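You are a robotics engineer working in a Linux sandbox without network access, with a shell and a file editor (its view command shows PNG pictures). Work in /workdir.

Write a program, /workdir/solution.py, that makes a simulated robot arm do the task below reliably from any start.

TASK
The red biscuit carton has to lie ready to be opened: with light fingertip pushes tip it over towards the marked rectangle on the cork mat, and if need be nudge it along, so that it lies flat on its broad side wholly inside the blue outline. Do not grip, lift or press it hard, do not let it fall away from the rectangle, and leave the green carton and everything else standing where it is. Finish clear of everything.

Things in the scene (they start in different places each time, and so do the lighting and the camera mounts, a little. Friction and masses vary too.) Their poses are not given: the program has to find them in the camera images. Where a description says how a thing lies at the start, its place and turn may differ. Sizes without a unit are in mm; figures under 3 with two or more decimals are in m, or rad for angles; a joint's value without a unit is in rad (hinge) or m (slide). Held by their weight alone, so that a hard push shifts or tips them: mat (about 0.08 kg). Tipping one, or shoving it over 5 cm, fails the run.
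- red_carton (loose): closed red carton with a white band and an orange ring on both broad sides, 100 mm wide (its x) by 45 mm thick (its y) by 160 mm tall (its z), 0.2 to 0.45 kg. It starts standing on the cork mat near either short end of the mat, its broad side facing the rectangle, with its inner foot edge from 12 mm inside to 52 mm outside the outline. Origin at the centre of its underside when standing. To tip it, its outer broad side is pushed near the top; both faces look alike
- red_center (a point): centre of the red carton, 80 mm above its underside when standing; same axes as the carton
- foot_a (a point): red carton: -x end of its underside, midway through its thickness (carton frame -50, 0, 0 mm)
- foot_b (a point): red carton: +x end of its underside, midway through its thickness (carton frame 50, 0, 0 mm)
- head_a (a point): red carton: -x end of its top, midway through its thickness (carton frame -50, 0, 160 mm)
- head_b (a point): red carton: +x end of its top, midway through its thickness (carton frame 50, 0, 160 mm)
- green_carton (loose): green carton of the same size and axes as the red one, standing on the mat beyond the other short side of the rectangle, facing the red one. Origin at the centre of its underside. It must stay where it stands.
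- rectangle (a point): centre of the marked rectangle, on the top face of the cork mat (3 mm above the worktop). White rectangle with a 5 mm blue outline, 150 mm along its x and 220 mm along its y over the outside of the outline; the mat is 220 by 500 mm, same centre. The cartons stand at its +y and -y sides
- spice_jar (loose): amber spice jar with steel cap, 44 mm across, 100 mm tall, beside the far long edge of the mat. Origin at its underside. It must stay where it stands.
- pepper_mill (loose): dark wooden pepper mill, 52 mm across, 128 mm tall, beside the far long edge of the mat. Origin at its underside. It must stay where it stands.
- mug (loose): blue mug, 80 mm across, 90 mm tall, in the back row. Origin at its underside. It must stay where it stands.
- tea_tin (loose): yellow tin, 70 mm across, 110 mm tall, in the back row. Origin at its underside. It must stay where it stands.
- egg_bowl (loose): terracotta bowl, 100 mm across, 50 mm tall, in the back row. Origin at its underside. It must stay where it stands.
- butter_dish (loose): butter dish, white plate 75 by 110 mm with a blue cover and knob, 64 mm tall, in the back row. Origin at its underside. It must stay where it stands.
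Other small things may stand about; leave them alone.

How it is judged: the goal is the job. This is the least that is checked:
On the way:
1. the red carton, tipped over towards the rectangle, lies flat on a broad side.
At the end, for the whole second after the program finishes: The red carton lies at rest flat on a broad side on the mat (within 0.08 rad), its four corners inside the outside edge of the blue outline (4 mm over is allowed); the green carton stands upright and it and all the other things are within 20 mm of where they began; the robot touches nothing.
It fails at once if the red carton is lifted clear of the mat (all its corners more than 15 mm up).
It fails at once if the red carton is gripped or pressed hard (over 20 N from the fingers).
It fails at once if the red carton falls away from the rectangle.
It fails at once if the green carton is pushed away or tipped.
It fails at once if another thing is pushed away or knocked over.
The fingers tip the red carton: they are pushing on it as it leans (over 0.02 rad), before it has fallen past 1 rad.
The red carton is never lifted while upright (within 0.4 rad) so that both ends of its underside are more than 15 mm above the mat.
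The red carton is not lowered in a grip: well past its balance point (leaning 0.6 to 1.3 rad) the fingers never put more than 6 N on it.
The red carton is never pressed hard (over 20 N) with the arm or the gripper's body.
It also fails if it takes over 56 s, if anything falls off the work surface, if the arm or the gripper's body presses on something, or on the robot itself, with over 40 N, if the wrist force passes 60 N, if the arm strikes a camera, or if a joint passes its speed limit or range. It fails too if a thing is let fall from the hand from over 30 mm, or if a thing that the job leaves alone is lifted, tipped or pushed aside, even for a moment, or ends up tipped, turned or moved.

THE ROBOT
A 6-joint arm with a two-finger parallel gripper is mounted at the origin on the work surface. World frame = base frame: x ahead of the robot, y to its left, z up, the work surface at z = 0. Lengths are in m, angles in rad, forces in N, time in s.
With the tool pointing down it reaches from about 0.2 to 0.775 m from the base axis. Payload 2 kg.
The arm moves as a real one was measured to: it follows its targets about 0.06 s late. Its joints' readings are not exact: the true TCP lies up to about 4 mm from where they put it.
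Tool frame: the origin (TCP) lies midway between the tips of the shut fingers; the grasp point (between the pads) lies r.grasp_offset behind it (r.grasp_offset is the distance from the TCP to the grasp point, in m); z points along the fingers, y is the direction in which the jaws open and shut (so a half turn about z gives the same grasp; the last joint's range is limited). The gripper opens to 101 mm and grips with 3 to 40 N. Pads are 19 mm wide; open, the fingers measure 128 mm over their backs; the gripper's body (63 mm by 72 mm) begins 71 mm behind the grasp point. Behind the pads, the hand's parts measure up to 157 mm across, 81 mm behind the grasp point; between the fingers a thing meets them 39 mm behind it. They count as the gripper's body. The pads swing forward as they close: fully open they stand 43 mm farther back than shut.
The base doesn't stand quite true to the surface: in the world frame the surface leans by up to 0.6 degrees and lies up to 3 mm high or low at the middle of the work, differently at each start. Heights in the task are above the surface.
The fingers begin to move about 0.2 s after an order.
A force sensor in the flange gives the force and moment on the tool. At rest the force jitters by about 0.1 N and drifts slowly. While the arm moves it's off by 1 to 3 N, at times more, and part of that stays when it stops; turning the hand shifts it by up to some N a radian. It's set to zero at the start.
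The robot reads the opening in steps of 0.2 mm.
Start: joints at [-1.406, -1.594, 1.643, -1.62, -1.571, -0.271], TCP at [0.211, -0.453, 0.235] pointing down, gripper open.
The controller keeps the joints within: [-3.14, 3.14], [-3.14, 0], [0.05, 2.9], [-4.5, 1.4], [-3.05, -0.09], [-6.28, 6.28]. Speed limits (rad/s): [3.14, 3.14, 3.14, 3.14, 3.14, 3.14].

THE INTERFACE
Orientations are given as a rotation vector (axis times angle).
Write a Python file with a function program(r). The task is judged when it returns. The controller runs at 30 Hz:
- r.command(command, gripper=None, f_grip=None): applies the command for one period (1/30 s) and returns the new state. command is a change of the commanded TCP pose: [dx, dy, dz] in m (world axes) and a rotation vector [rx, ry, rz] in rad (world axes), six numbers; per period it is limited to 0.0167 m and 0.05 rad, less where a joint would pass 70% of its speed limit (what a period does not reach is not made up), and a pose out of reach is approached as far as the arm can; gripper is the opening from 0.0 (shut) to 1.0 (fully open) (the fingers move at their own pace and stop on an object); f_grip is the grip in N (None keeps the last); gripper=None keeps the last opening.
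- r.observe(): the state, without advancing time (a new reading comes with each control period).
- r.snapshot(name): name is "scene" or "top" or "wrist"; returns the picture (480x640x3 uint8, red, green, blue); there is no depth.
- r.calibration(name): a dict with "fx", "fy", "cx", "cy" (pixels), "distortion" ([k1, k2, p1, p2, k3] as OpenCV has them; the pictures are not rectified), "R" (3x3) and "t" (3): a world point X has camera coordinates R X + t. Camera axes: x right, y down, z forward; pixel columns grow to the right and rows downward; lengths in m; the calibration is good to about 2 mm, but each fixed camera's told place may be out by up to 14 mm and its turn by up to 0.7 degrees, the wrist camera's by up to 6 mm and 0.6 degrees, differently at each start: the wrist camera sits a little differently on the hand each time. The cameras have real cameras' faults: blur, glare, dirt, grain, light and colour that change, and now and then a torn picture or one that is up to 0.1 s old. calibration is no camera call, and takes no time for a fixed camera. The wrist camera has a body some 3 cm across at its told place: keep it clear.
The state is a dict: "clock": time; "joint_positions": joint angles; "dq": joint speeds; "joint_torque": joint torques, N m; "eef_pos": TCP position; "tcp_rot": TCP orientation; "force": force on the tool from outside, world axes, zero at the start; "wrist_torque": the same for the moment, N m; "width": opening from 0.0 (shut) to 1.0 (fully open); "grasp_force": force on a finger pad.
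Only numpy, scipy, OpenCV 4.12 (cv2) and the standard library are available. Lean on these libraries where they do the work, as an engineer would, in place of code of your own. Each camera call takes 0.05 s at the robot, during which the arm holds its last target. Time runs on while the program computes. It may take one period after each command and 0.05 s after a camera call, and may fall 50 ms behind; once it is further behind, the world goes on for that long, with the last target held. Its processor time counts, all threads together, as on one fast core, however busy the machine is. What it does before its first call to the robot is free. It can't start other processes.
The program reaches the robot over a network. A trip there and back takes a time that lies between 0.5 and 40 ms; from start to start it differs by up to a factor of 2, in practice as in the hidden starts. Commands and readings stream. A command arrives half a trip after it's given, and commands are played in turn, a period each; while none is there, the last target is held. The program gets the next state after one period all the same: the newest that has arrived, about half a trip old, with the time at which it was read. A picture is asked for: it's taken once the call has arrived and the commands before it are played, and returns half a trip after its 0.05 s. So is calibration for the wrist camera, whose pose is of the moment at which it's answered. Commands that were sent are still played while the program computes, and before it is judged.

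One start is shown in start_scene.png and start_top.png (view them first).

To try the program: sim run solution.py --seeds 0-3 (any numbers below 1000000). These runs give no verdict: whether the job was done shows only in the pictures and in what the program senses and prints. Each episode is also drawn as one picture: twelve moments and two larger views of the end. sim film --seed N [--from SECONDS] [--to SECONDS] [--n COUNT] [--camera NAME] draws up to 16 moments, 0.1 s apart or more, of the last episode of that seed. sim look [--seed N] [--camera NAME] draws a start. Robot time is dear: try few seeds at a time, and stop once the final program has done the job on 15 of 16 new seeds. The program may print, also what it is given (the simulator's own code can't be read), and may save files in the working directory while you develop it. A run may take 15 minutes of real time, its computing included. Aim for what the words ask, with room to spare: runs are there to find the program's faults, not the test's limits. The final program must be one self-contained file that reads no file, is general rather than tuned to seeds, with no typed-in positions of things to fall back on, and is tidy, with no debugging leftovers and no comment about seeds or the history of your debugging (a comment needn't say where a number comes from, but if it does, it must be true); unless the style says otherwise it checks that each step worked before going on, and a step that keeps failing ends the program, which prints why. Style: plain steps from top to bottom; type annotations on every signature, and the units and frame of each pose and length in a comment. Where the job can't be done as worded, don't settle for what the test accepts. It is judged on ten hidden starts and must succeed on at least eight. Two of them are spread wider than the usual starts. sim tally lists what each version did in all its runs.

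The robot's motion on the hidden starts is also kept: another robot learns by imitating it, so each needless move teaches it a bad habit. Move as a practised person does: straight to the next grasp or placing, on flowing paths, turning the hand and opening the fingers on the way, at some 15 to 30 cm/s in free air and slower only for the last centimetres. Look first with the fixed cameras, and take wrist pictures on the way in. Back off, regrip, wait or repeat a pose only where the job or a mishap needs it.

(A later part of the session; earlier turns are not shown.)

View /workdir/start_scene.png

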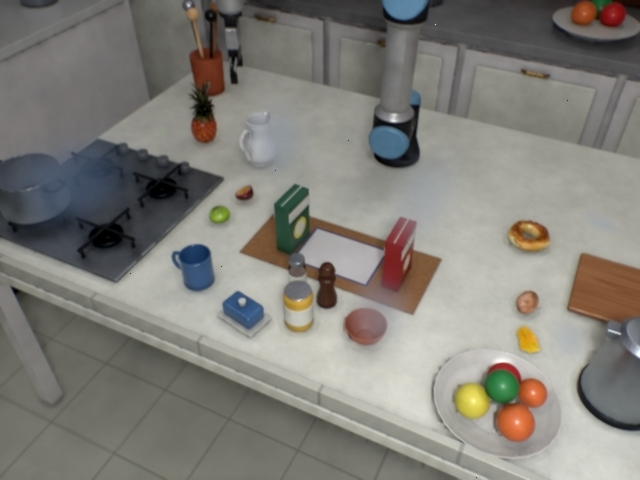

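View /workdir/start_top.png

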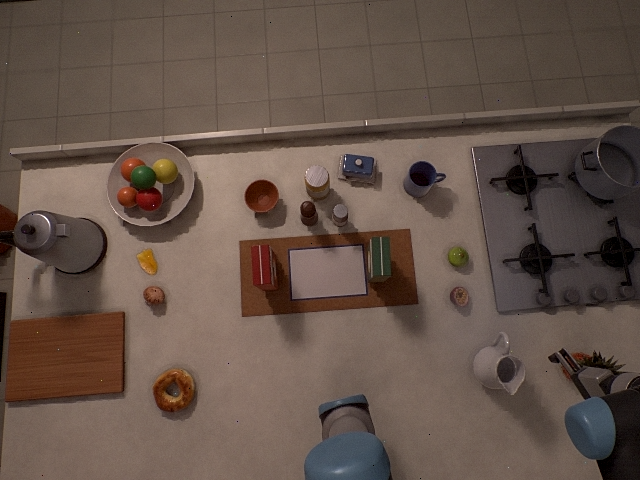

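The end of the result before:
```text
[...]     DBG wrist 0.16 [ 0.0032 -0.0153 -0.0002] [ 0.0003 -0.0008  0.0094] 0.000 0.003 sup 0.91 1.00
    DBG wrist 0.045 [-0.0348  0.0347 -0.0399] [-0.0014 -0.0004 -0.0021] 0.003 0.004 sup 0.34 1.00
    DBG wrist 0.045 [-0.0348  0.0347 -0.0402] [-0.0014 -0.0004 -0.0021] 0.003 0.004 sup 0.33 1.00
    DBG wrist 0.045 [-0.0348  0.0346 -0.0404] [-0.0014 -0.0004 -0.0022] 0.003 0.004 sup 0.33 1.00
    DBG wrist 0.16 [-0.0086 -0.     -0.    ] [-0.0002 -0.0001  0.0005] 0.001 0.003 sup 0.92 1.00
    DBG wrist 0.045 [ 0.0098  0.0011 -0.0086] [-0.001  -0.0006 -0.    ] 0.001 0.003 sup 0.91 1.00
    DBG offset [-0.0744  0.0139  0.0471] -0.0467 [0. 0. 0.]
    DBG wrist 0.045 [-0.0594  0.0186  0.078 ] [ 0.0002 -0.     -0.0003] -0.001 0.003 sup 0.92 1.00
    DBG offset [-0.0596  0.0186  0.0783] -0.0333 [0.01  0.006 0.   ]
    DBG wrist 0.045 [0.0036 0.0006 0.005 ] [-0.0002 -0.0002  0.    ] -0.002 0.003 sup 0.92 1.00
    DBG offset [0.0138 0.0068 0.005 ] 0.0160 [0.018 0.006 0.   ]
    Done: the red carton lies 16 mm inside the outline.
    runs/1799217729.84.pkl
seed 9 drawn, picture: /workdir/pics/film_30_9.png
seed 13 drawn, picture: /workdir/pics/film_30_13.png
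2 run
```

```bash
cd /workdir; cp solution.py solution_dbg.txt; sed -i '/print("DBG/d' solution.py; awk 'length>120' solution.py; python3 -m pyflakes solution.py; cat solution.py
```

```bash
cd /workdir; sim run solution.py --seeds 100-107
```

```text
"""Tip the red carton over with two fingertips and nudge it into the blue outline.

Units are m, rad, s and N. The world frame is the robot's base frame.
A planar pose is (x, y, heading) in the world frame. Its own axes are "ahead" (along the heading,
the way the carton is to fall) and "left". An offset is (ahead, left, turn) from a planar pose.
A hand pose is the TCP's (x, y, z, heading, lean) in the world frame: the heading is that of the
tool's x axis, the wrist camera's side, and the lean puts the fingertips ahead of the wrist.
"""
from collections import deque
from dataclasses import dataclass, replace
from typing import Any

import cv2
import numpy as np
from scipy.ndimage import convolve1d, map_coordinates
from scipy.optimize import least_squares
from scipy.spatial.transform import Rotation

Array = np.ndarray
Edge = tuple[Array, Array]              # two ends (3,) in a thing's own frame, m
Layer = tuple[Array, float, float]      # a flat rectangle: size (m), how far ahead its centre is (m), value

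# Sizes as (ahead, left[, up]), m.
STANDING = np.array([0.045, 0.100, 0.160])
LYING = np.array([0.160, 0.100, 0.045])
OUTLINE = np.array([0.220, 0.150])      # over the outside of the blue line
WHITE = OUTLINE - 2 * 0.005             # the white field inside the line
MAT = np.array([0.500, 0.220])
MAT_TOP = 0.003                         # world z of the mat's top face, m
SEAM = np.array([0.005, 0.100])         # the white seam on the standing carton's top
BAND = np.array([0.032, 0.100])         # the white band on the lying carton's upper side
BAND_AHEAD = 0.045                      # from the lying carton's centre to the band's, m

# The hand.
OPENING = 0.5                           # two fingertips this far apart keep the carton square
FINGER_SPREAD = 0.028                   # from the hand's middle to where a fingertip bears, m
TIP = np.array([0.0095, -0.008])        # a fingertip's leading edge at OPENING: tool x and z, m
LOOK_LEAN, PUSH_LEAN = 0.1, 0.3         # rad
REACH = 0.775                           # from the base axis, m
PERIOD = 1 / 30                         # s
FAST, NEAR, PUSH = 0.28, 0.16, 0.06     # speeds in free air, beside the carton and on it, m/s
TURN_SPEED = 1.4                        # rad/s
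BLEND = 11                              # periods over which speed changes and corners are rounded
FORCE_LIMIT = 12.0                      # N

# The pushes; heights are above the mat, m.
LOOK_HEIGHT = 0.205                     # clear of both cartons while they stand
TIP_HEIGHT = 0.140
NUDGE_HEIGHT = 0.024
CHECK_HEIGHT = 0.170
RUN_UP = 0.018                          # the fingertips come down this far short of the carton, m
TOPPLE = 0.40                           # the carton is pushed to this lean; it balances at 0.27 rad
GOOD_MARGIN = 0.010                     # corners this far inside the outline need no nudge, m
GREEN_GAP = 0.016                       # a nudge stops at least this far short of the green carton, m
TRIES = 3


class StepFailed(Exception):
    """A step did not work and the program cannot go on."""


# ---------------------------------------------------------------- planar geometry

def to_world(pose: Array, points: Array) -> Array:
    """Points (..., 2) in a planar pose's own frame -> world x, y, m."""
    c, s = np.cos(pose[2]), np.sin(pose[2])
    return points @ np.array([[c, s], [-s, c]]) + pose[:2]


def compose(pose: Array, offset: Array | tuple[float, float, float]) -> Array:
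    """The planar pose that lies at an offset from pose."""
    return np.append(to_world(pose, np.asarray(offset)[:2]), pose[2] + offset[2])


def relative(frame: Array, pose: Array) -> Array:
    """The offset of one planar pose from another, the frame."""
    return np.append(to_world(np.array([0, 0, -frame[2]]), pose[:2] - frame[:2]), pose[2] - frame[2])


def corners(size: Array, z: float) -> Array:
    """Corners (4, 3) of a centred rectangle at height z, anticlockwise from above, m."""
    return np.column_stack([np.array([[1, 1], [-1, 1], [-1, -1], [1, -1]]) * size[:2] / 2, np.full(4, z)])


def ring(points: Array) -> list[Edge]:
    """The edges of the closed polygon through points (n, 3)."""
    return list(zip(points, np.roll(points, -1, axis=0)))


def margins(offset: Array) -> tuple[Array, Array]:
    """How far the lying carton is inside the outline's ends and sides, m, at offsets (3, ...) from it."""
    c, s = np.cos(offset[2]), np.abs(np.sin(offset[2]))
    return ((OUTLINE[0] - c * LYING[0] - s * LYING[1]) / 2 - np.abs(offset[0]),
            (OUTLINE[1] - c * LYING[1] - s * LYING[0]) / 2 - np.abs(offset[1]))


# ---------------------------------------------------------------- vision

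@dataclass
class View:
    """One picture as two feature maps, with its camera's calibration."""
    calibration: dict[str, Any]
    redness: Array                      # high on the red carton, about 0 on cork, white and grey
    paleness: Array                     # high on white and on the worktop, low on cork and the blue line

    def project(self, points: Array) -> Array:
        """World points (..., 3), m -> pixels (..., 2)."""
        cal = self.calibration
        k1, k2, p1, p2, k3 = cal["distortion"]
        cam = points @ cal["R"].T + cal["t"]
        x, y = (np.clip(cam[..., i] / np.maximum(cam[..., 2], 1e-3), -1.3, 1.3) for i in (0, 1))
        r2 = x * x + y * y
        radial = 1 + r2 * (k1 + r2 * (k2 + r2 * k3))
        u = x * radial + 2 * p1 * x * y + p2 * (r2 + 2 * x * x)
        v = y * radial + 2 * p2 * x * y + p1 * (r2 + 2 * y * y)
        return np.stack([cal["fx"] * u + cal["cx"], cal["fy"] * v + cal["cy"]], axis=-1)


@dataclass
class Fit:
    """Where a thing was found in a picture."""
    pose: Array                         # planar pose of its centre
    floor: float                        # world z of the mat's top as this camera sees it, m
    support: float = 0.0                # share of its edges in view that the picture bears out

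    def place(self, points: Array) -> Array:
        """Points (..., 3) in the thing's own frame -> world, m."""
        return np.concatenate([to_world(self.pose, points[..., :2]), points[..., 2:] + self.floor], axis=-1)


@dataclass
class Scene:
    """Planar poses of the things that matter, all headed from the red carton's end to the green one's."""
    rectangle: Array
    red: Array
    green: Array
    rough: bool = False                 # seen by a fixed camera only: may be off as a whole by a few cm


def take_view(r: Any, camera: str) -> View:
    """Take a picture, balance its colours on its pale parts and make the feature maps."""
    rgb = cv2.GaussianBlur(r.snapshot(camera).astype(np.float32), (0, 0), 0.8)
    calibration = r.calibration(camera)
    sample = rgb[::8, ::8].reshape(-1, 3)
    white = np.median(sample[sample[:, 2] >= np.percentile(sample[:, 2], 80)], axis=0)
    red, green, blue = (channel / level for channel, level in zip(cv2.split(rgb), np.maximum(white, 1)))
    redness = np.minimum(red - green, red - 2 * green + blue) / (red + green + blue + 0.2)
    return View(calibration, redness, np.log(green + blue + 0.1))


def grid(half: Array) -> Array:
    """Whole-number points (rows, columns, 2) from -half to half."""
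    return np.stack(np.mgrid[-half[0]:half[0] + 1, -half[1]:half[1] + 1], axis=-1).astype(float)


def search(view: View, feature: Array, layers: list[Layer], height: float, guess: Array,
           reach: tuple[float, float, float], cell: float) -> Array:
    """The planar pose, within reach (an offset) of the guess, where a flat pattern matches best.

    The pattern is painted in layers, the largest first, and lies at a height above the mat, m.
    It is matched on a plan of that plane with cells of the given size, m.
    """
    half = np.round(layers[0][0][:2] / 2 / cell).astype(int)
    span = np.round(np.array(reach[:2]) / cell).astype(int)
    pattern = np.zeros(2 * half + 1, np.float32)
    for size, ahead, value in layers:
        pattern[(np.abs(grid(half) * cell - [ahead, 0]) <= size[:2] / 2 + cell / 4).all(axis=-1)] = value
    radius = int(np.hypot(*(half + span))) + 1
    plane = np.insert(grid(np.array([radius, radius])) * cell, 2, height, axis=-1)
    pixels = view.project(Fit(guess, MAT_TOP).place(plane)).astype(np.float32)
    plan = cv2.remap(feature, pixels, None, cv2.INTER_LINEAR, borderMode=cv2.BORDER_REPLICATE)
    plan -= cv2.GaussianBlur(plan, (0, 0), 4)       # glare, dirt and shadows are broad and soft
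    plan = np.tanh(plan / (2 * plan.std() + 1e-6))  # faint edges count nearly as much as strong ones
    window = grid(half + span)
    matches = []
    for turn in np.linspace(-reach[2], reach[2], 2 * int(np.ceil(reach[2] / 0.06)) + 1):
        cells = to_world(np.array([radius, radius, turn]), window)[..., ::-1].astype(np.float32)
        turned = cv2.remap(plan, cells, None, cv2.INTER_LINEAR)
        _, score, _, (column, row) = cv2.minMaxLoc(cv2.matchTemplate(turned, pattern - pattern.mean(), cv2.TM_CCORR))
        matches.append((score, turn, (row - span[0]) * cell, (column - span[1]) * cell))
    _, turn, ahead, left = max(matches)
    return compose(compose(guess, (0, 0, turn)), (ahead, left, 0))


def fit_edges(view: View, feature: Array, edges: list[Edge], guess: Fit, contrast: float, reach: float,
              floor_slack: float) -> Fit:
    """Move a thing until its edges lie on steps in the feature, which is higher to each edge's left.

    Steps of at least the given contrast are sought up to reach from the guess, m, and the floor
    may give by about floor_slack, m. What the edges leave open stays as guessed.
    """
    points, directions = [], []
    for start, end in edges:
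        length = np.linalg.norm(end - start)
        shares = np.linspace(0.06, 0.94, max(3, int(length / 0.006)))
        points += [start + share * (end - start) for share in shares]
        directions += [(end - start) / length] * len(shares)
    points, directions = np.array(points), np.array(directions)
    first = np.append(guess.pose, guess.floor)
    slack = np.array([0.01, 0.01, 0.1, floor_slack])

    def pixels_of(state: Array, model: Array) -> Array:
        return view.project(Fit(state[:3], state[3]).place(model))

    def misses(state: Array, model: Array, targets: Array, normals: Array) -> Array:
        across = ((pixels_of(state, model) - targets) * normals).sum(axis=1)
        return np.append(across, (state - first) / slack)

    state, support = first, 0.0
    for limit in (reach, reach / 2, reach / 4):
        pixels = pixels_of(state, points)
        along = pixels_of(state, points + 0.002 * directions) - pixels
        lengths = np.linalg.norm(along, axis=1, keepdims=True)
        normals = along[:, ::-1] * [1, -1] / np.maximum(lengths, 1e-6)
        width = np.ceil(np.clip(limit * np.median(lengths) / 0.002, 2, 25)) + 1
        offsets = np.arange(-width, width + 0.25, 0.5)
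        spots = pixels[:, None] + offsets[:, None] * normals[:, None]
        strips = np.array([spots + side * along[:, None] for side in (-1, 0, 1)])
        profile = map_coordinates(feature, [strips[..., 1], strips[..., 0]], order=1, cval=np.nan).mean(axis=0)
        in_view = np.isfinite(profile[:, len(offsets) // 2])
        rise = np.nan_to_num(profile[:, 4:] - profile[:, :-4])
        peak = np.clip(rise.argmax(axis=1), 1, rise.shape[1] - 2)
        before, top, after = (rise[np.arange(len(peak)), peak + i] for i in (-1, 0, 1))
        found = in_view & (top > contrast) & (top >= before) & (top > after)
        if found.sum() < 20:
            return replace(guess, support=0.0)
        shift = offsets[peak + 2] + 0.25 * (before - after) / np.minimum(before - 2 * top + after, -1e-9)
        data = points[found], (pixels + shift[:, None] * normals)[found], normals[found]
        result = least_squares(misses, state, args=data, loss="soft_l1", f_scale=0.5, x_scale=slack, max_nfev=10)
        state, support = result.x, (np.abs(result.fun[:-4]) < 1.5).sum() / in_view.sum()
    return Fit(state[:3], state[3], float(support))


def silhouette(view: View, carton: Fit, size: Array) -> Array:
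    """The carton's corners (n, 3), in its own frame, m, that bound it in the picture, anticlockwise."""
    box = np.vstack([corners(size, 0.0), corners(size, size[2])])
    pixels = view.project(carton.place(box)).astype(np.float32)
    return box[cv2.convexHull(pixels, clockwise=True, returnPoints=False).ravel()]


def redness_on_top(view: View, pose: Array, size: Array) -> Array:
    """Samples of the redness over the top of a box of the given size, m, at a planar pose on the mat."""
    top = np.insert(grid(np.array([8, 8])) * size[:2] / 18, 2, size[2], axis=-1)
    pixels = view.project(Fit(pose, MAT_TOP).place(top))
    return map_coordinates(view.redness, [pixels[..., 1], pixels[..., 0]], order=1)


def find_carton(view: View, size: Array, guess: Array, reach: tuple[float, float, float], floor_slack: float) -> Fit:
    """Find a carton, STANDING or LYING, by its redness, within reach (an offset) of a guessed planar pose."""
    stripe, ahead = (SEAM, 0.0) if size is STANDING else (BAND, BAND_AHEAD)
    layers = [(size + 0.024, 0.0, 0.0), (size, 0.0, 1.0), (stripe, ahead, 0.0)]
    carton = Fit(search(view, view.redness, layers, size[2], guess, reach, 0.003), MAT_TOP)
    redness = np.percentile(redness_on_top(view, carton.pose, size), 70)
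    if redness < 0.025:
        return carton
    edges = ring(silhouette(view, carton, size))
    if size is STANDING:        # its printed sides are seen too slantwise to trust: use only its top
        edges = [edge for edge in edges if min(edge[0][2], edge[1][2]) > 0]
    edges += ring(corners(stripe, size[2])[::-1] + [ahead, 0, 0])[1::2]
    return fit_edges(view, view.redness, edges, carton, 0.12 * redness, 0.008, floor_slack)


def fit_rectangle(view: View, guess: Fit, floor_slack: float) -> Fit:
    """Fit the white field and the mat's rim, starting from a close guess."""
    edges = ring(corners(WHITE, 0.0)) + ring(corners(MAT, 0.0)[::-1])
    return fit_edges(view, view.paleness, edges, guess, 0.1, 0.018, floor_slack)


def survey(r: Any) -> Scene:
    """Find the rectangle and the two standing cartons with the top camera, or else the scene camera."""
    in_front = np.array([0.5, 0.0, np.pi / 2])      # the search covers the worktop in front of the arm
    layers = [(MAT + 0.04, 0.0, 1.0), (MAT, 0.0, 0.0), (WHITE, 0.0, 1.0)]
    stand = np.array([0.155, 0.0, 0.0])             # offset from the rectangle of the zone a carton stands in
    stand_size = np.array([0.110, 0.080, STANDING[2]])
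    reach = (0.06, 0.045, 0.3)
    for camera in ["top"] * TRIES + ["scene"] * TRIES:
        view = take_view(r, camera)
        rough = search(view, view.paleness, layers, 0.0, in_front, (0.3, 0.25, 0.8), 0.007)
        field = fit_rectangle(view, Fit(rough, MAT_TOP), 1e-4)
        rectangle = max((compose(field.pose, (0, 0, turn)) for turn in (0, -np.pi)),
                        key=lambda pose: redness_on_top(view, compose(pose, -stand), stand_size).mean())
        red = find_carton(view, STANDING, compose(rectangle, -stand), reach, 1e-4)
        green = find_carton(replace(view, redness=-view.redness), STANDING, compose(rectangle, stand), reach, 1e-4)
        if green.support < 0.55:                    # too faint to trust: keep off the whole zone
            green.pose = compose(rectangle, stand - [(stand_size[0] - STANDING[0]) / 2, 0, 0])
        if field.support > 0.5 and red.support > 0.55:
            return Scene(rectangle, red.pose, green.pose, rough=True)
    raise StepFailed("the fixed cameras do not show the rectangle and the standing red carton")


def sight(r: Any, size: Array, expected: Scene) -> Scene | None:
    """Correct the expected scene with the wrist camera; None if it doesn't show the red carton so.

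    size is STANDING or LYING. In a rough scene the carton's shift is the fixed camera's error,
    so it holds for the rectangle too.
    """
    green_offset = relative(expected.rectangle, expected.green)
    for _ in range(TRIES):
        view = take_view(r, "wrist")
        red = find_carton(view, size, expected.red, (0.045, 0.04, 0.24), 0.005)
        rectangle = expected.rectangle + ((red.pose - expected.red) * [1, 1, 0] if expected.rough else 0.0)
        green = Fit(compose(rectangle, green_offset), red.floor)
        for carton, padded in ((red, size + 0.004), (green, STANDING + 0.012)):
            hidden = view.project(carton.place(silhouette(view, carton, padded)))
            cv2.fillConvexPoly(view.paleness, hidden.round().astype(np.int32), np.nan)
        view.paleness[len(view.paleness) // 2:] = np.nan        # the gripper fills the picture's lower half
        field = fit_rectangle(view, Fit(rectangle, red.floor), 0.005)
        if red.support > 0.55 and field.support > 0.4 and abs(red.floor - field.floor) < 0.015:
            return Scene(field.pose, red.pose, compose(field.pose, green_offset))
    return None


# ---------------------------------------------------------------- motion

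def orientation(pose: Array) -> Rotation:
    """The tool's orientation in the world frame for a hand pose."""
    return Rotation.from_euler("ZYX", [pose[3], -pose[4], np.pi])


def fingertips_at(carton: Array, ahead: float, height: float, lean: float) -> Array:
    """The hand pose that has the fingertips square to a planar pose, ahead of it and above the mat, m."""
    forward = TIP[0] * np.cos(lean) + TIP[1] * np.sin(lean)
    up = TIP[0] * np.sin(lean) - TIP[1] * np.cos(lean)
    x, y, heading = compose(carton, (ahead - forward, 0, 0))
    return np.array([x, y, MAT_TOP + height - up, heading, lean])


class Hand:
    """Streams smooth paths to the arm and keeps the commanded hand pose."""

    def __init__(self, r: Any) -> None:
        self.r = r
        self.pose = self.measured()

    def measured(self) -> Array:
        """The hand pose that the arm reports."""
        state = self.r.observe()
        heading, pitch, _ = Rotation.from_rotvec(state["tcp_rot"]).as_euler("ZYX")
        return np.append(state["eef_pos"], [heading, -pitch])

    def move(self, *legs: tuple[Array, float]) -> None:
        """Flow through (hand pose, speed in m/s) legs with rounded corners and stop at the last."""
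        if np.linalg.norm((self.measured() - self.pose)[:3]) > 0.004:    # the last target was out of reach
            self.pose = self.measured()
        poses, times = [self.pose], [0.0]
        for pose, speed in legs:
            step = pose - poses[-1]
            duration = max(np.linalg.norm(step[:3]) / speed, np.linalg.norm(step[3:]) / TURN_SPEED, PERIOD)
            poses.append(pose)
            times.append(times[-1] + duration)
        ticks = np.arange(1 - BLEND // 2, np.ceil(times[-1] / PERIOD) + BLEND // 2 + 1) * PERIOD
        path = np.column_stack([np.interp(ticks, times, values) for values in np.transpose(poses)])
        window = np.hanning(BLEND + 2)[1:-1]
        path = convolve1d(path, window / window.sum(), axis=0, mode="nearest")
        forces = deque([self.r.observe()["force"]], maxlen=BLEND)    # the sensor's zero wanders as the hand turns
        for index, pose in enumerate(path):
            forces.append(self.step_to(pose)["force"])
            force = np.linalg.norm(forces[-1] - forces[0])
            if force > FORCE_LIMIT:
                for earlier in path[:index][::-1][:2 * BLEND]:
                    self.step_to(earlier)
                raise StepFailed(f"the hand met {force:.0f} N of resistance and backed off")

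    def step_to(self, pose: Array) -> dict[str, Any]:
        """Command a hand pose for one period and return the robot's state."""
        turn = (orientation(pose) * orientation(self.pose).inv()).as_rotvec()
        state = self.r.command(np.append(pose[:3] - self.pose[:3], turn), gripper=OPENING)
        self.pose = pose
        return state

    def settle(self, duration: float) -> None:
        """Hold still for a duration, s, so that the next picture is sharp and current."""
        for _ in range(round(duration / PERIOD)):
            self.step_to(self.pose)


# ---------------------------------------------------------------- the job

def go_above(hand: Hand, carton: Array) -> None:
    """Bring the hand above the outer side of the carton, which stands at about a planar pose."""
    above = fingertips_at(carton, -STANDING[0] / 2 - RUN_UP - 0.01, LOOK_HEIGHT, LOOK_LEAN)
    above[:2] *= min(1.0, REACH / np.linalg.norm(above[:2]))
    hand.move((above, FAST))
    hand.settle(0.1)


def tip_over(hand: Hand, carton: Array) -> None:
    """Push the carton, standing at a planar pose, near its top until it is past its balance."""
    def contact(lean: float) -> tuple[float, float]:
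        """The pushed point (ahead, up), m, as the carton turns about its inner foot edge."""
        return (STANDING[0] / 2 - STANDING[0] * np.cos(lean) + TIP_HEIGHT * np.sin(lean),
                STANDING[0] * np.sin(lean) + TIP_HEIGHT * np.cos(lean))

    face = -STANDING[0] / 2
    hand.move((fingertips_at(carton, face - RUN_UP, TIP_HEIGHT, LOOK_LEAN), NEAR),
              (fingertips_at(carton, *contact(0.0), 1.5 * LOOK_LEAN), PUSH),
              (fingertips_at(carton, *contact(TOPPLE), PUSH_LEAN), PUSH))
    hand.settle(0.3)


def margin(scene: Scene) -> float:
    """How far the lying carton's outermost corner is inside the outline, m."""
    return float(min(margins(relative(scene.rectangle, scene.red))))


def plan_nudge(scene: Scene) -> Scene:
    """The scene after the best single push on the lying carton's foot.

    The carton follows the two fingertips as long as they don't slip and the line of the pushing
    force passes between them, which limits how far it can be steered over a given distance.
    """
    start = relative(scene.rectangle, scene.red)
    goals = np.mgrid[-0.02:0.02:21j, -0.03:0.03:31j, -0.2:0.2:41j].reshape(3, -1)   # offsets from the rectangle
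    travel, turn = goals[0] - start[0], goals[2] - start[2]
    drift = goals[1] - start[1] - travel * (goals[2] + start[2]) / 2
    gyration = np.linalg.norm(LYING[:2]) / 2        # at worst its weight rests on its corners
    between_fingers = np.abs(LYING[0] / 2 * drift + gyration ** 2 * turn) < FINGER_SPREAD * travel
    no_slip = np.abs(drift) < 0.35 * travel
    green_face = to_world(relative(scene.rectangle, scene.green), corners(STANDING, 0.0)[:, :2])[:, 0].min()
    head = goals[0] + (LYING[0] + np.abs(goals[2]) * LYING[1]) / 2
    allowed = between_fingers & no_slip & (head < green_face - GREEN_GAP)
    if not allowed.any():
        return scene
    ends, sides = margins(goals)
    merit = np.minimum(ends, sides) + 0.1 * (ends + sides)
    return replace(scene, red=compose(scene.rectangle, goals[:, np.where(allowed, merit, -np.inf).argmax()]))


def nudge(hand: Hand, carton: Array, goal: Array) -> None:
    """Push the lying carton by its foot from one planar pose to another, then draw up and back."""
    foot = -LYING[0] / 2
    hand.move((fingertips_at(carton, foot - RUN_UP - 0.005, LYING[2] + 0.02, PUSH_LEAN), NEAR),
              (fingertips_at(carton, foot - RUN_UP, NUDGE_HEIGHT, PUSH_LEAN), NEAR),
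              (fingertips_at(carton, foot, NUDGE_HEIGHT, PUSH_LEAN), PUSH),
              (fingertips_at(goal, foot, NUDGE_HEIGHT, PUSH_LEAN), PUSH))
    hand.move((fingertips_at(goal, foot - 0.04, CHECK_HEIGHT, PUSH_LEAN), FAST))
    hand.settle(0.1)


def lay_carton_down(r: Any) -> float:
    """Do the job; returns how far the carton's corners end up inside the outline, m."""
    hand = Hand(r)

    # 1. Find the rectangle and the cartons with the fixed cameras.
    standing = survey(r)

    # 2. Find them again from close by, tip the red carton, and check that it fell.
    for _ in range(TRIES):
        go_above(hand, standing.red)
        standing = sight(r, STANDING, standing)
        if standing is None:
            raise StepFailed("the wrist camera does not show the red carton standing by the rectangle")
        tip_over(hand, standing.red)
        fallen = compose(standing.red, ((STANDING[0] + LYING[0]) / 2, 0, 0))
        lying = sight(r, LYING, replace(standing, red=fallen))
        if lying is not None:
            break
    else:
        raise StepFailed("the red carton does not fall over")

    # 3. Nudge it along, and look again, for as long as that is needed and helps.
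    for _ in range(TRIES):
        goal = plan_nudge(lying)
        if margin(lying) >= GOOD_MARGIN or margin(goal) < margin(lying) + 0.003:
            break
        nudge(hand, lying.red, goal.red)
        lying = sight(r, LYING, goal)
        if lying is None:
            raise StepFailed("the wrist camera does not show the red carton after the nudge")

    # 4. Check that it lies wholly inside; the hand is already clear above it.
    if margin(lying) < 0:
        raise StepFailed(f"the red carton stays {-1000 * margin(lying):.0f} mm over the outline")
    return margin(lying)


def program(r: Any) -> None:
    try:
        print(f"Done: the red carton lies {1000 * lay_carton_down(r):.0f} mm inside the outline.")
    except StepFailed as reason:
        print(f"Stopped: {reason}.")
```

```text
seed 100: ran (10.79 s, 0.05 s of it while the program computed)
  peaks (forces smoothed over 0.04 s; joint_speed as a share of its limit): {'wrist_N': 1.53, 'joint_speed': 0.32}
  printed:
    Done: the red carton lies 24 mm inside the outline.
seed 101: ran (10.02 s, 0.05 s of it while the program computed)
  peaks (forces smoothed over 0.04 s; joint_speed as a share of its limit): {'wrist_N': 1.5, 'joint_speed': 0.35}
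  printed:
    Done: the red carton lies 24 mm inside the outline.
seed 102: ran (9.91 s, 0.06 s of it while the program computed)
  peaks (forces smoothed over 0.04 s; joint_speed as a share of its limit): {'wrist_N': 1.98, 'joint_speed': 0.33}
  printed:
    Done: the red carton lies 24 mm inside the outline.
seed 103: ran (10.03 s, 0.06 s of it while the program computed)
  peaks (forces smoothed over 0.04 s; joint_speed as a share of its limit): {'wrist_N': 1.51, 'joint_speed': 0.29}
  printed:
    Done: the red carton lies 23 mm inside the outline.
seed 104: ran (11.02 s, 0.05 s of it while the program computed)
  peaks (forces smoothed over 0.04 s; joint_speed as a share of its limit): {'wrist_N': 1.51, 'joint_speed': 0.35}
  printed:
    Done: the red carton lies 24 mm inside the outline.
seed 105: ran (9.89 s, 0.05 s of it while the program computed)
  peaks (forces smoothed over 0.04 s; joint_speed as a share of its limit): {'wrist_N': 1.48, 'joint_speed': 0.3}
  printed:
    Done: the red carton lies 23 mm inside the outline.
seed 106: ran (10.01 s, 0.05 s of it while the program computed)
  peaks (forces smoothed over 0.04 s; joint_speed as a share of its limit): {'wrist_N': 1.52, 'joint_speed': 0.3}
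  printed:
    Done: the red carton lies 24 mm inside the outline.
seed 107: ran (9.52 s)
  peaks (forces smoothed over 0.04 s; joint_speed as a share of its limit): {'wrist_N': 1.49, 'joint_speed': 0.35}
  printed:
    Done: the red carton lies 12 mm inside the outline.
seed 100 drawn, picture: /workdir/pics/film_38_100.png
seed 101 drawn, picture: /workdir/pics/film_38_101.png
seed 102 drawn, picture: /workdir/pics/film_38_102.png
seed 103 drawn, picture: /workdir/pics/film_38_103.png
seed 104 drawn, picture: /workdir/pics/film_38_104.png
seed 105 drawn, picture: /workdir/pics/film_38_105.png
seed 106 drawn, picture: /workdir/pics/film_38_106.png
seed 107 drawn, picture: /workdir/pics/film_38_107.png
8 run
```

```bash
cd /workdir; sim film --seed 104 --from 3.4 --to 9.4 --n 12 --camera wrist; python3 - <<'E'
import pickle,glob,numpy as np
from solution import *
d=pickle.load(open(glob.glob("data/c0_*")[0],'rb'))
V={n:View(d[n+"_cal"],0,0) for n in("top","scene","wrist")}
for name,obs in (("jug rim",dict(top=(500,385),scene=(262,110),wrist=(268,276))),):
    print(name,least_squares(lambda p:np.concatenate([V[n].project(p)-o for n,o in obs.items()]),[.3,-.4,.1]).x)
L=pickle.load(open("runs/1799217471.89.pkl",'rb'))
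p=np.array([s["eef_pos"] for s,c in L["states"]]);t=np.array([s["clock"] for s,c in L["states"]])
print(np.round(np.linalg.norm(p[3:]-p[:-3],axis=1)/(t[3:]-t[:-3])*100)[::3])
E
```

View /workdir/pics/film_38_107.png

```text
picture: /workdir/pics/part_0_104.png
jug rim [ 0.22442514 -0.38632387  0.15202606]
[ 1.  7. 20. 27. 28. 28. 28. 28. 28. 28. 28. 28. 28. 28. 28. 28. 28. 28.
 28. 28. 28. 28. 28. 28. 28. 28. 28. 28. 28. 28. 25. 15.  4.  0.  0.  4.
 11. 16. 16. 13.  7.  6.  6.  6.  6.  6.  6.  6.  6.  6.  6.  6.  5.  2.
  0.  0.  0.  0.  1.  6. 13. 16. 16. 16. 16. 15. 15. 11.  6.  6.  6.  6.
  6.  6.  6.  6.  6.  6.  5.  2.  0.  1.  6. 15. 23. 28. 28. 26. 17.  5.
  0.]
```

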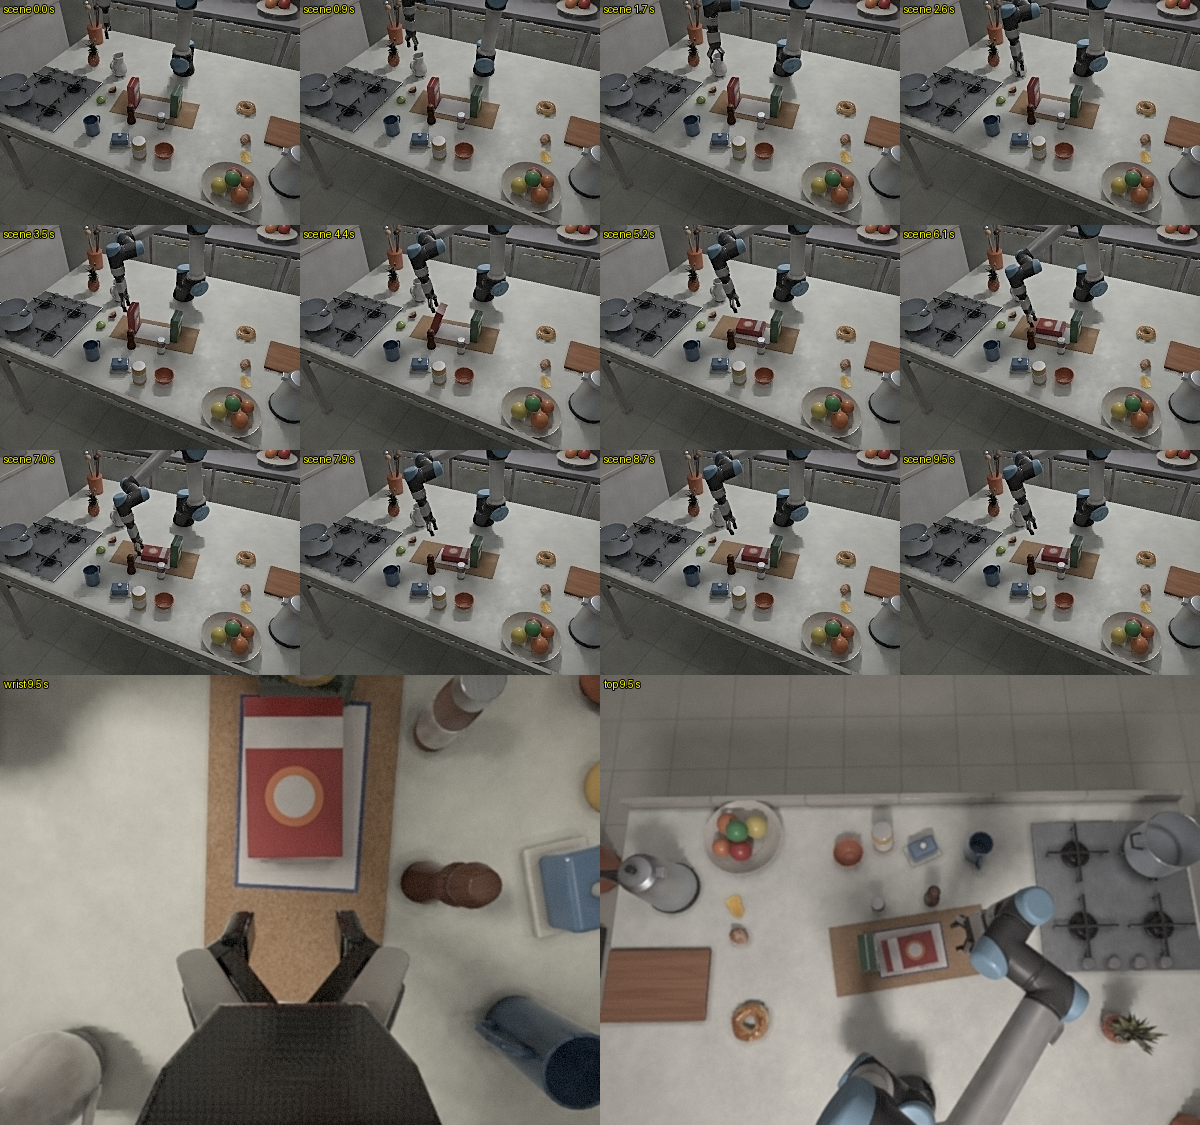

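View /workdir/pics/part_0_104.png

```bash
cd /workdir; sim run solution.py --seeds 108-115 | grep -v drawn; sim tally; python3 - <<'E'
import cv2,glob,numpy as np
T=[];
for s in range(100,116):
    im=cv2.imread(glob.glob(f"pics/film_*_{s}.png")[0])
    a=cv2.resize(im[675:975,170:430],(208,240)); b=im[790:1030,790:1050]
    t=np.hstack([a,b]); cv2.putText(t,str(s),(3,232),0,.6,(0,255,255),2); T.append(t)
cv2.imwrite("f.png",np.vstack([np.hstack(T[i:i+4]) for i in range(0,16,4)]))
E
```

View /workdir/f.png

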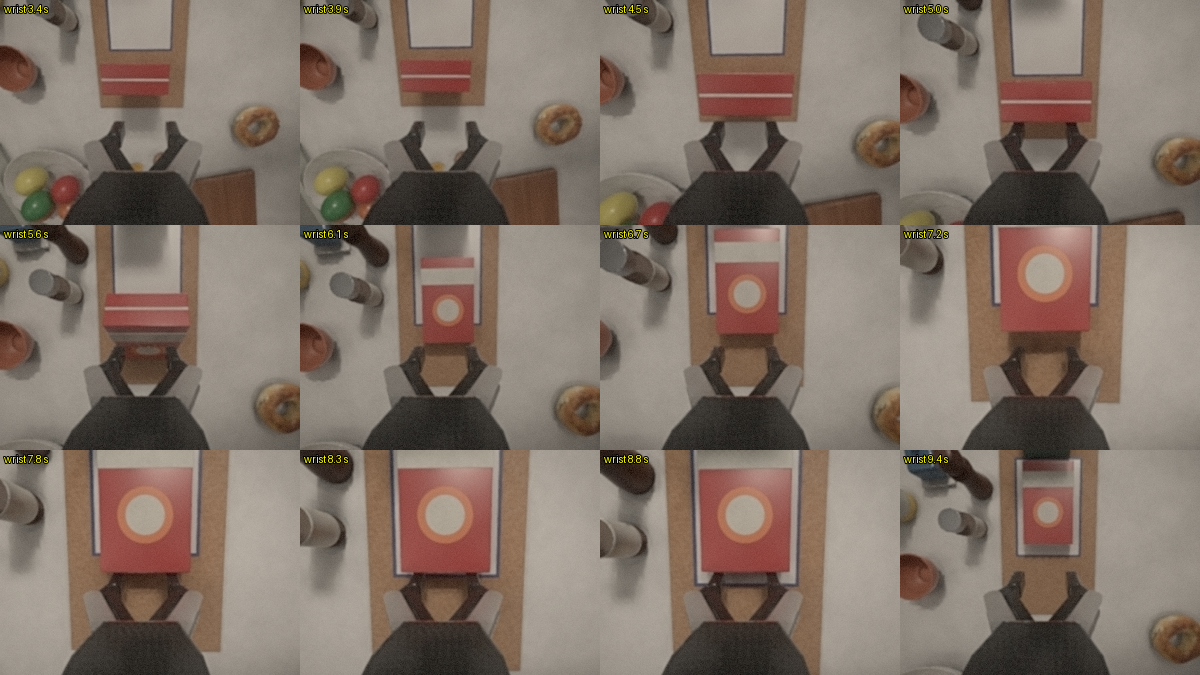

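```text
seed 108: ran (9.53 s, 0.05 s of it while the program computed)
  peaks (forces smoothed over 0.04 s; joint_speed as a share of its limit): {'wrist_N': 1.93, 'joint_speed': 0.34}
  printed:
    Done: the red carton lies 25 mm inside the outline.
seed 109: ran (10.01 s, 0.05 s of it while the program computed)
  peaks (forces smoothed over 0.04 s; joint_speed as a share of its limit): {'wrist_N': 1.72, 'joint_speed': 0.31}
  printed:
    Done: the red carton lies 24 mm inside the outline.
seed 110: ran (10.96 s, 0.06 s of it while the program computed)
  peaks (forces smoothed over 0.04 s; joint_speed as a share of its limit): {'wrist_N': 1.52, 'joint_speed': 0.35}
  printed:
    Done: the red carton lies 25 mm inside the outline.
seed 111: ran (9.94 s, 0.05 s of it while the program computed)
  peaks (forces smoothed over 0.04 s; joint_speed as a share of its limit): {'wrist_N': 1.52, 'joint_speed': 0.3}
  printed:
    Done: the red carton lies 17 mm inside the outline.
seed 112: ran (11.07 s, 0.05 s of it while the program computed)
  peaks (forces smoothed over 0.04 s; joint_speed as a share of its limit): {'wrist_N': 2.3, 'joint_speed': 0.31}
  printed:
    Done: the red carton lies 24 mm inside the outline.
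seed 113: ran (9.52 s, 0.05 s of it while the program computed)
  peaks (forces smoothed over 0.04 s; joint_speed as a share of its limit): {'wrist_N': 1.52, 'joint_speed': 0.35}
  printed:
    Done: the red carton lies 20 mm inside the outline.
seed 114: ran (10.36 s, 0.05 s of it while the program computed)
  peaks (forces smoothed over 0.04 s; joint_speed as a share of its limit): {'wrist_N': 1.75, 'joint_speed': 0.32}
  printed:
    Done: the red carton lies 24 mm inside the outline.
seed 115: ran (9.97 s, 0.05 s of it while the program computed)
  peaks (forces smoothed over 0.04 s; joint_speed as a share of its limit): {'wrist_N': 1.48, 'joint_speed': 0.35}
  printed:
    Done: the red carton lies 22 mm inside the outline.
8 run
version 1, cap.py: 1 runs, on seeds 0; peak wrist force 0 N, highest fall 0 mm, largest shift of a thing to be left alone 0 mm
version 2, cap.py: 15 runs, on seeds 1-15; peak wrist force 0 N, highest fall 0 mm, largest shift of a thing to be left alone 0 mm
version 3, dev.py: 2 runs, on seeds 0-1; peak wrist force 5 N, highest fall 0 mm, largest shift of a thing to be left alone 0 mm
version 4, dev.py: 2 runs, on seeds 0-1; peak wrist force 2 N, highest fall 1 mm, largest shift of a thing to be left alone 0 mm
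version 5, dev.py: 8 runs, on seeds 5-12; peak wrist force 2 N, highest fall 1 mm, largest shift of a thing to be left alone 0 mm
version 6, dev.py: 2 runs, on seeds 9,13; peak wrist force 2 N, highest fall 1 mm, largest shift of a thing to be left alone 0 mm
version 7, solution.py as it stands: 16 runs, on seeds 100-115; peak wrist force 2 N, highest fall 2 mm, largest shift of a thing to be left alone 0 mm
```

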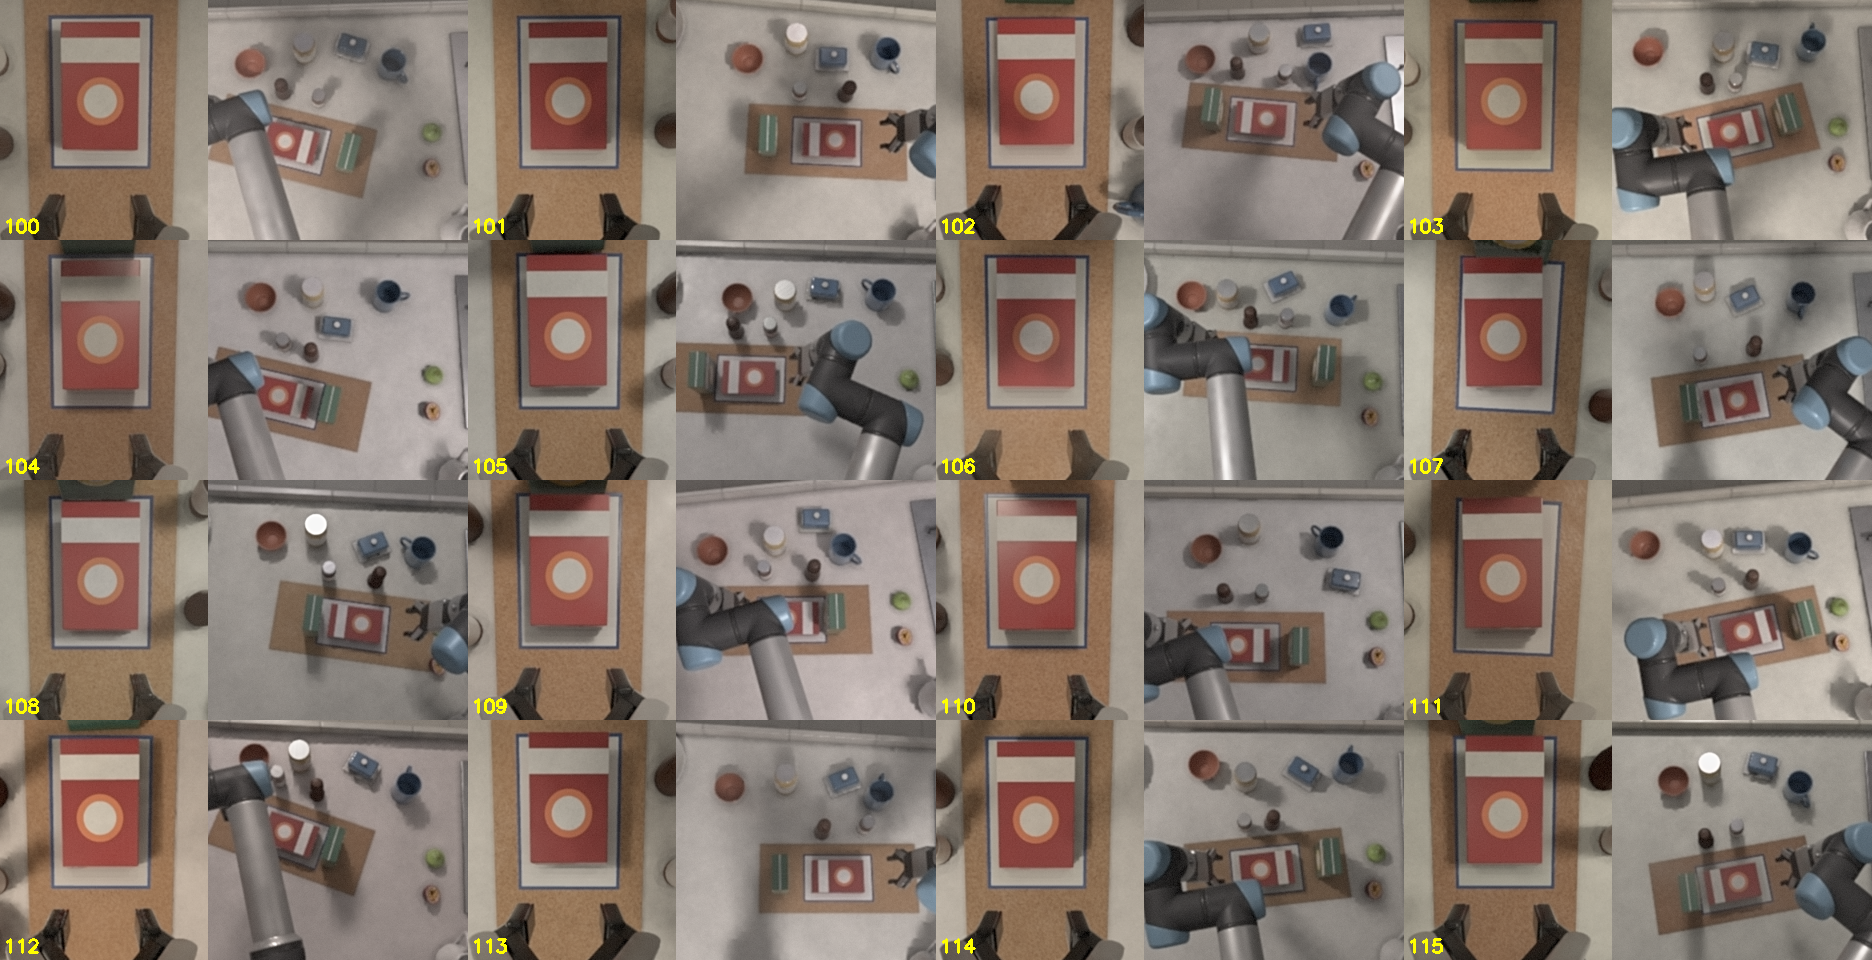

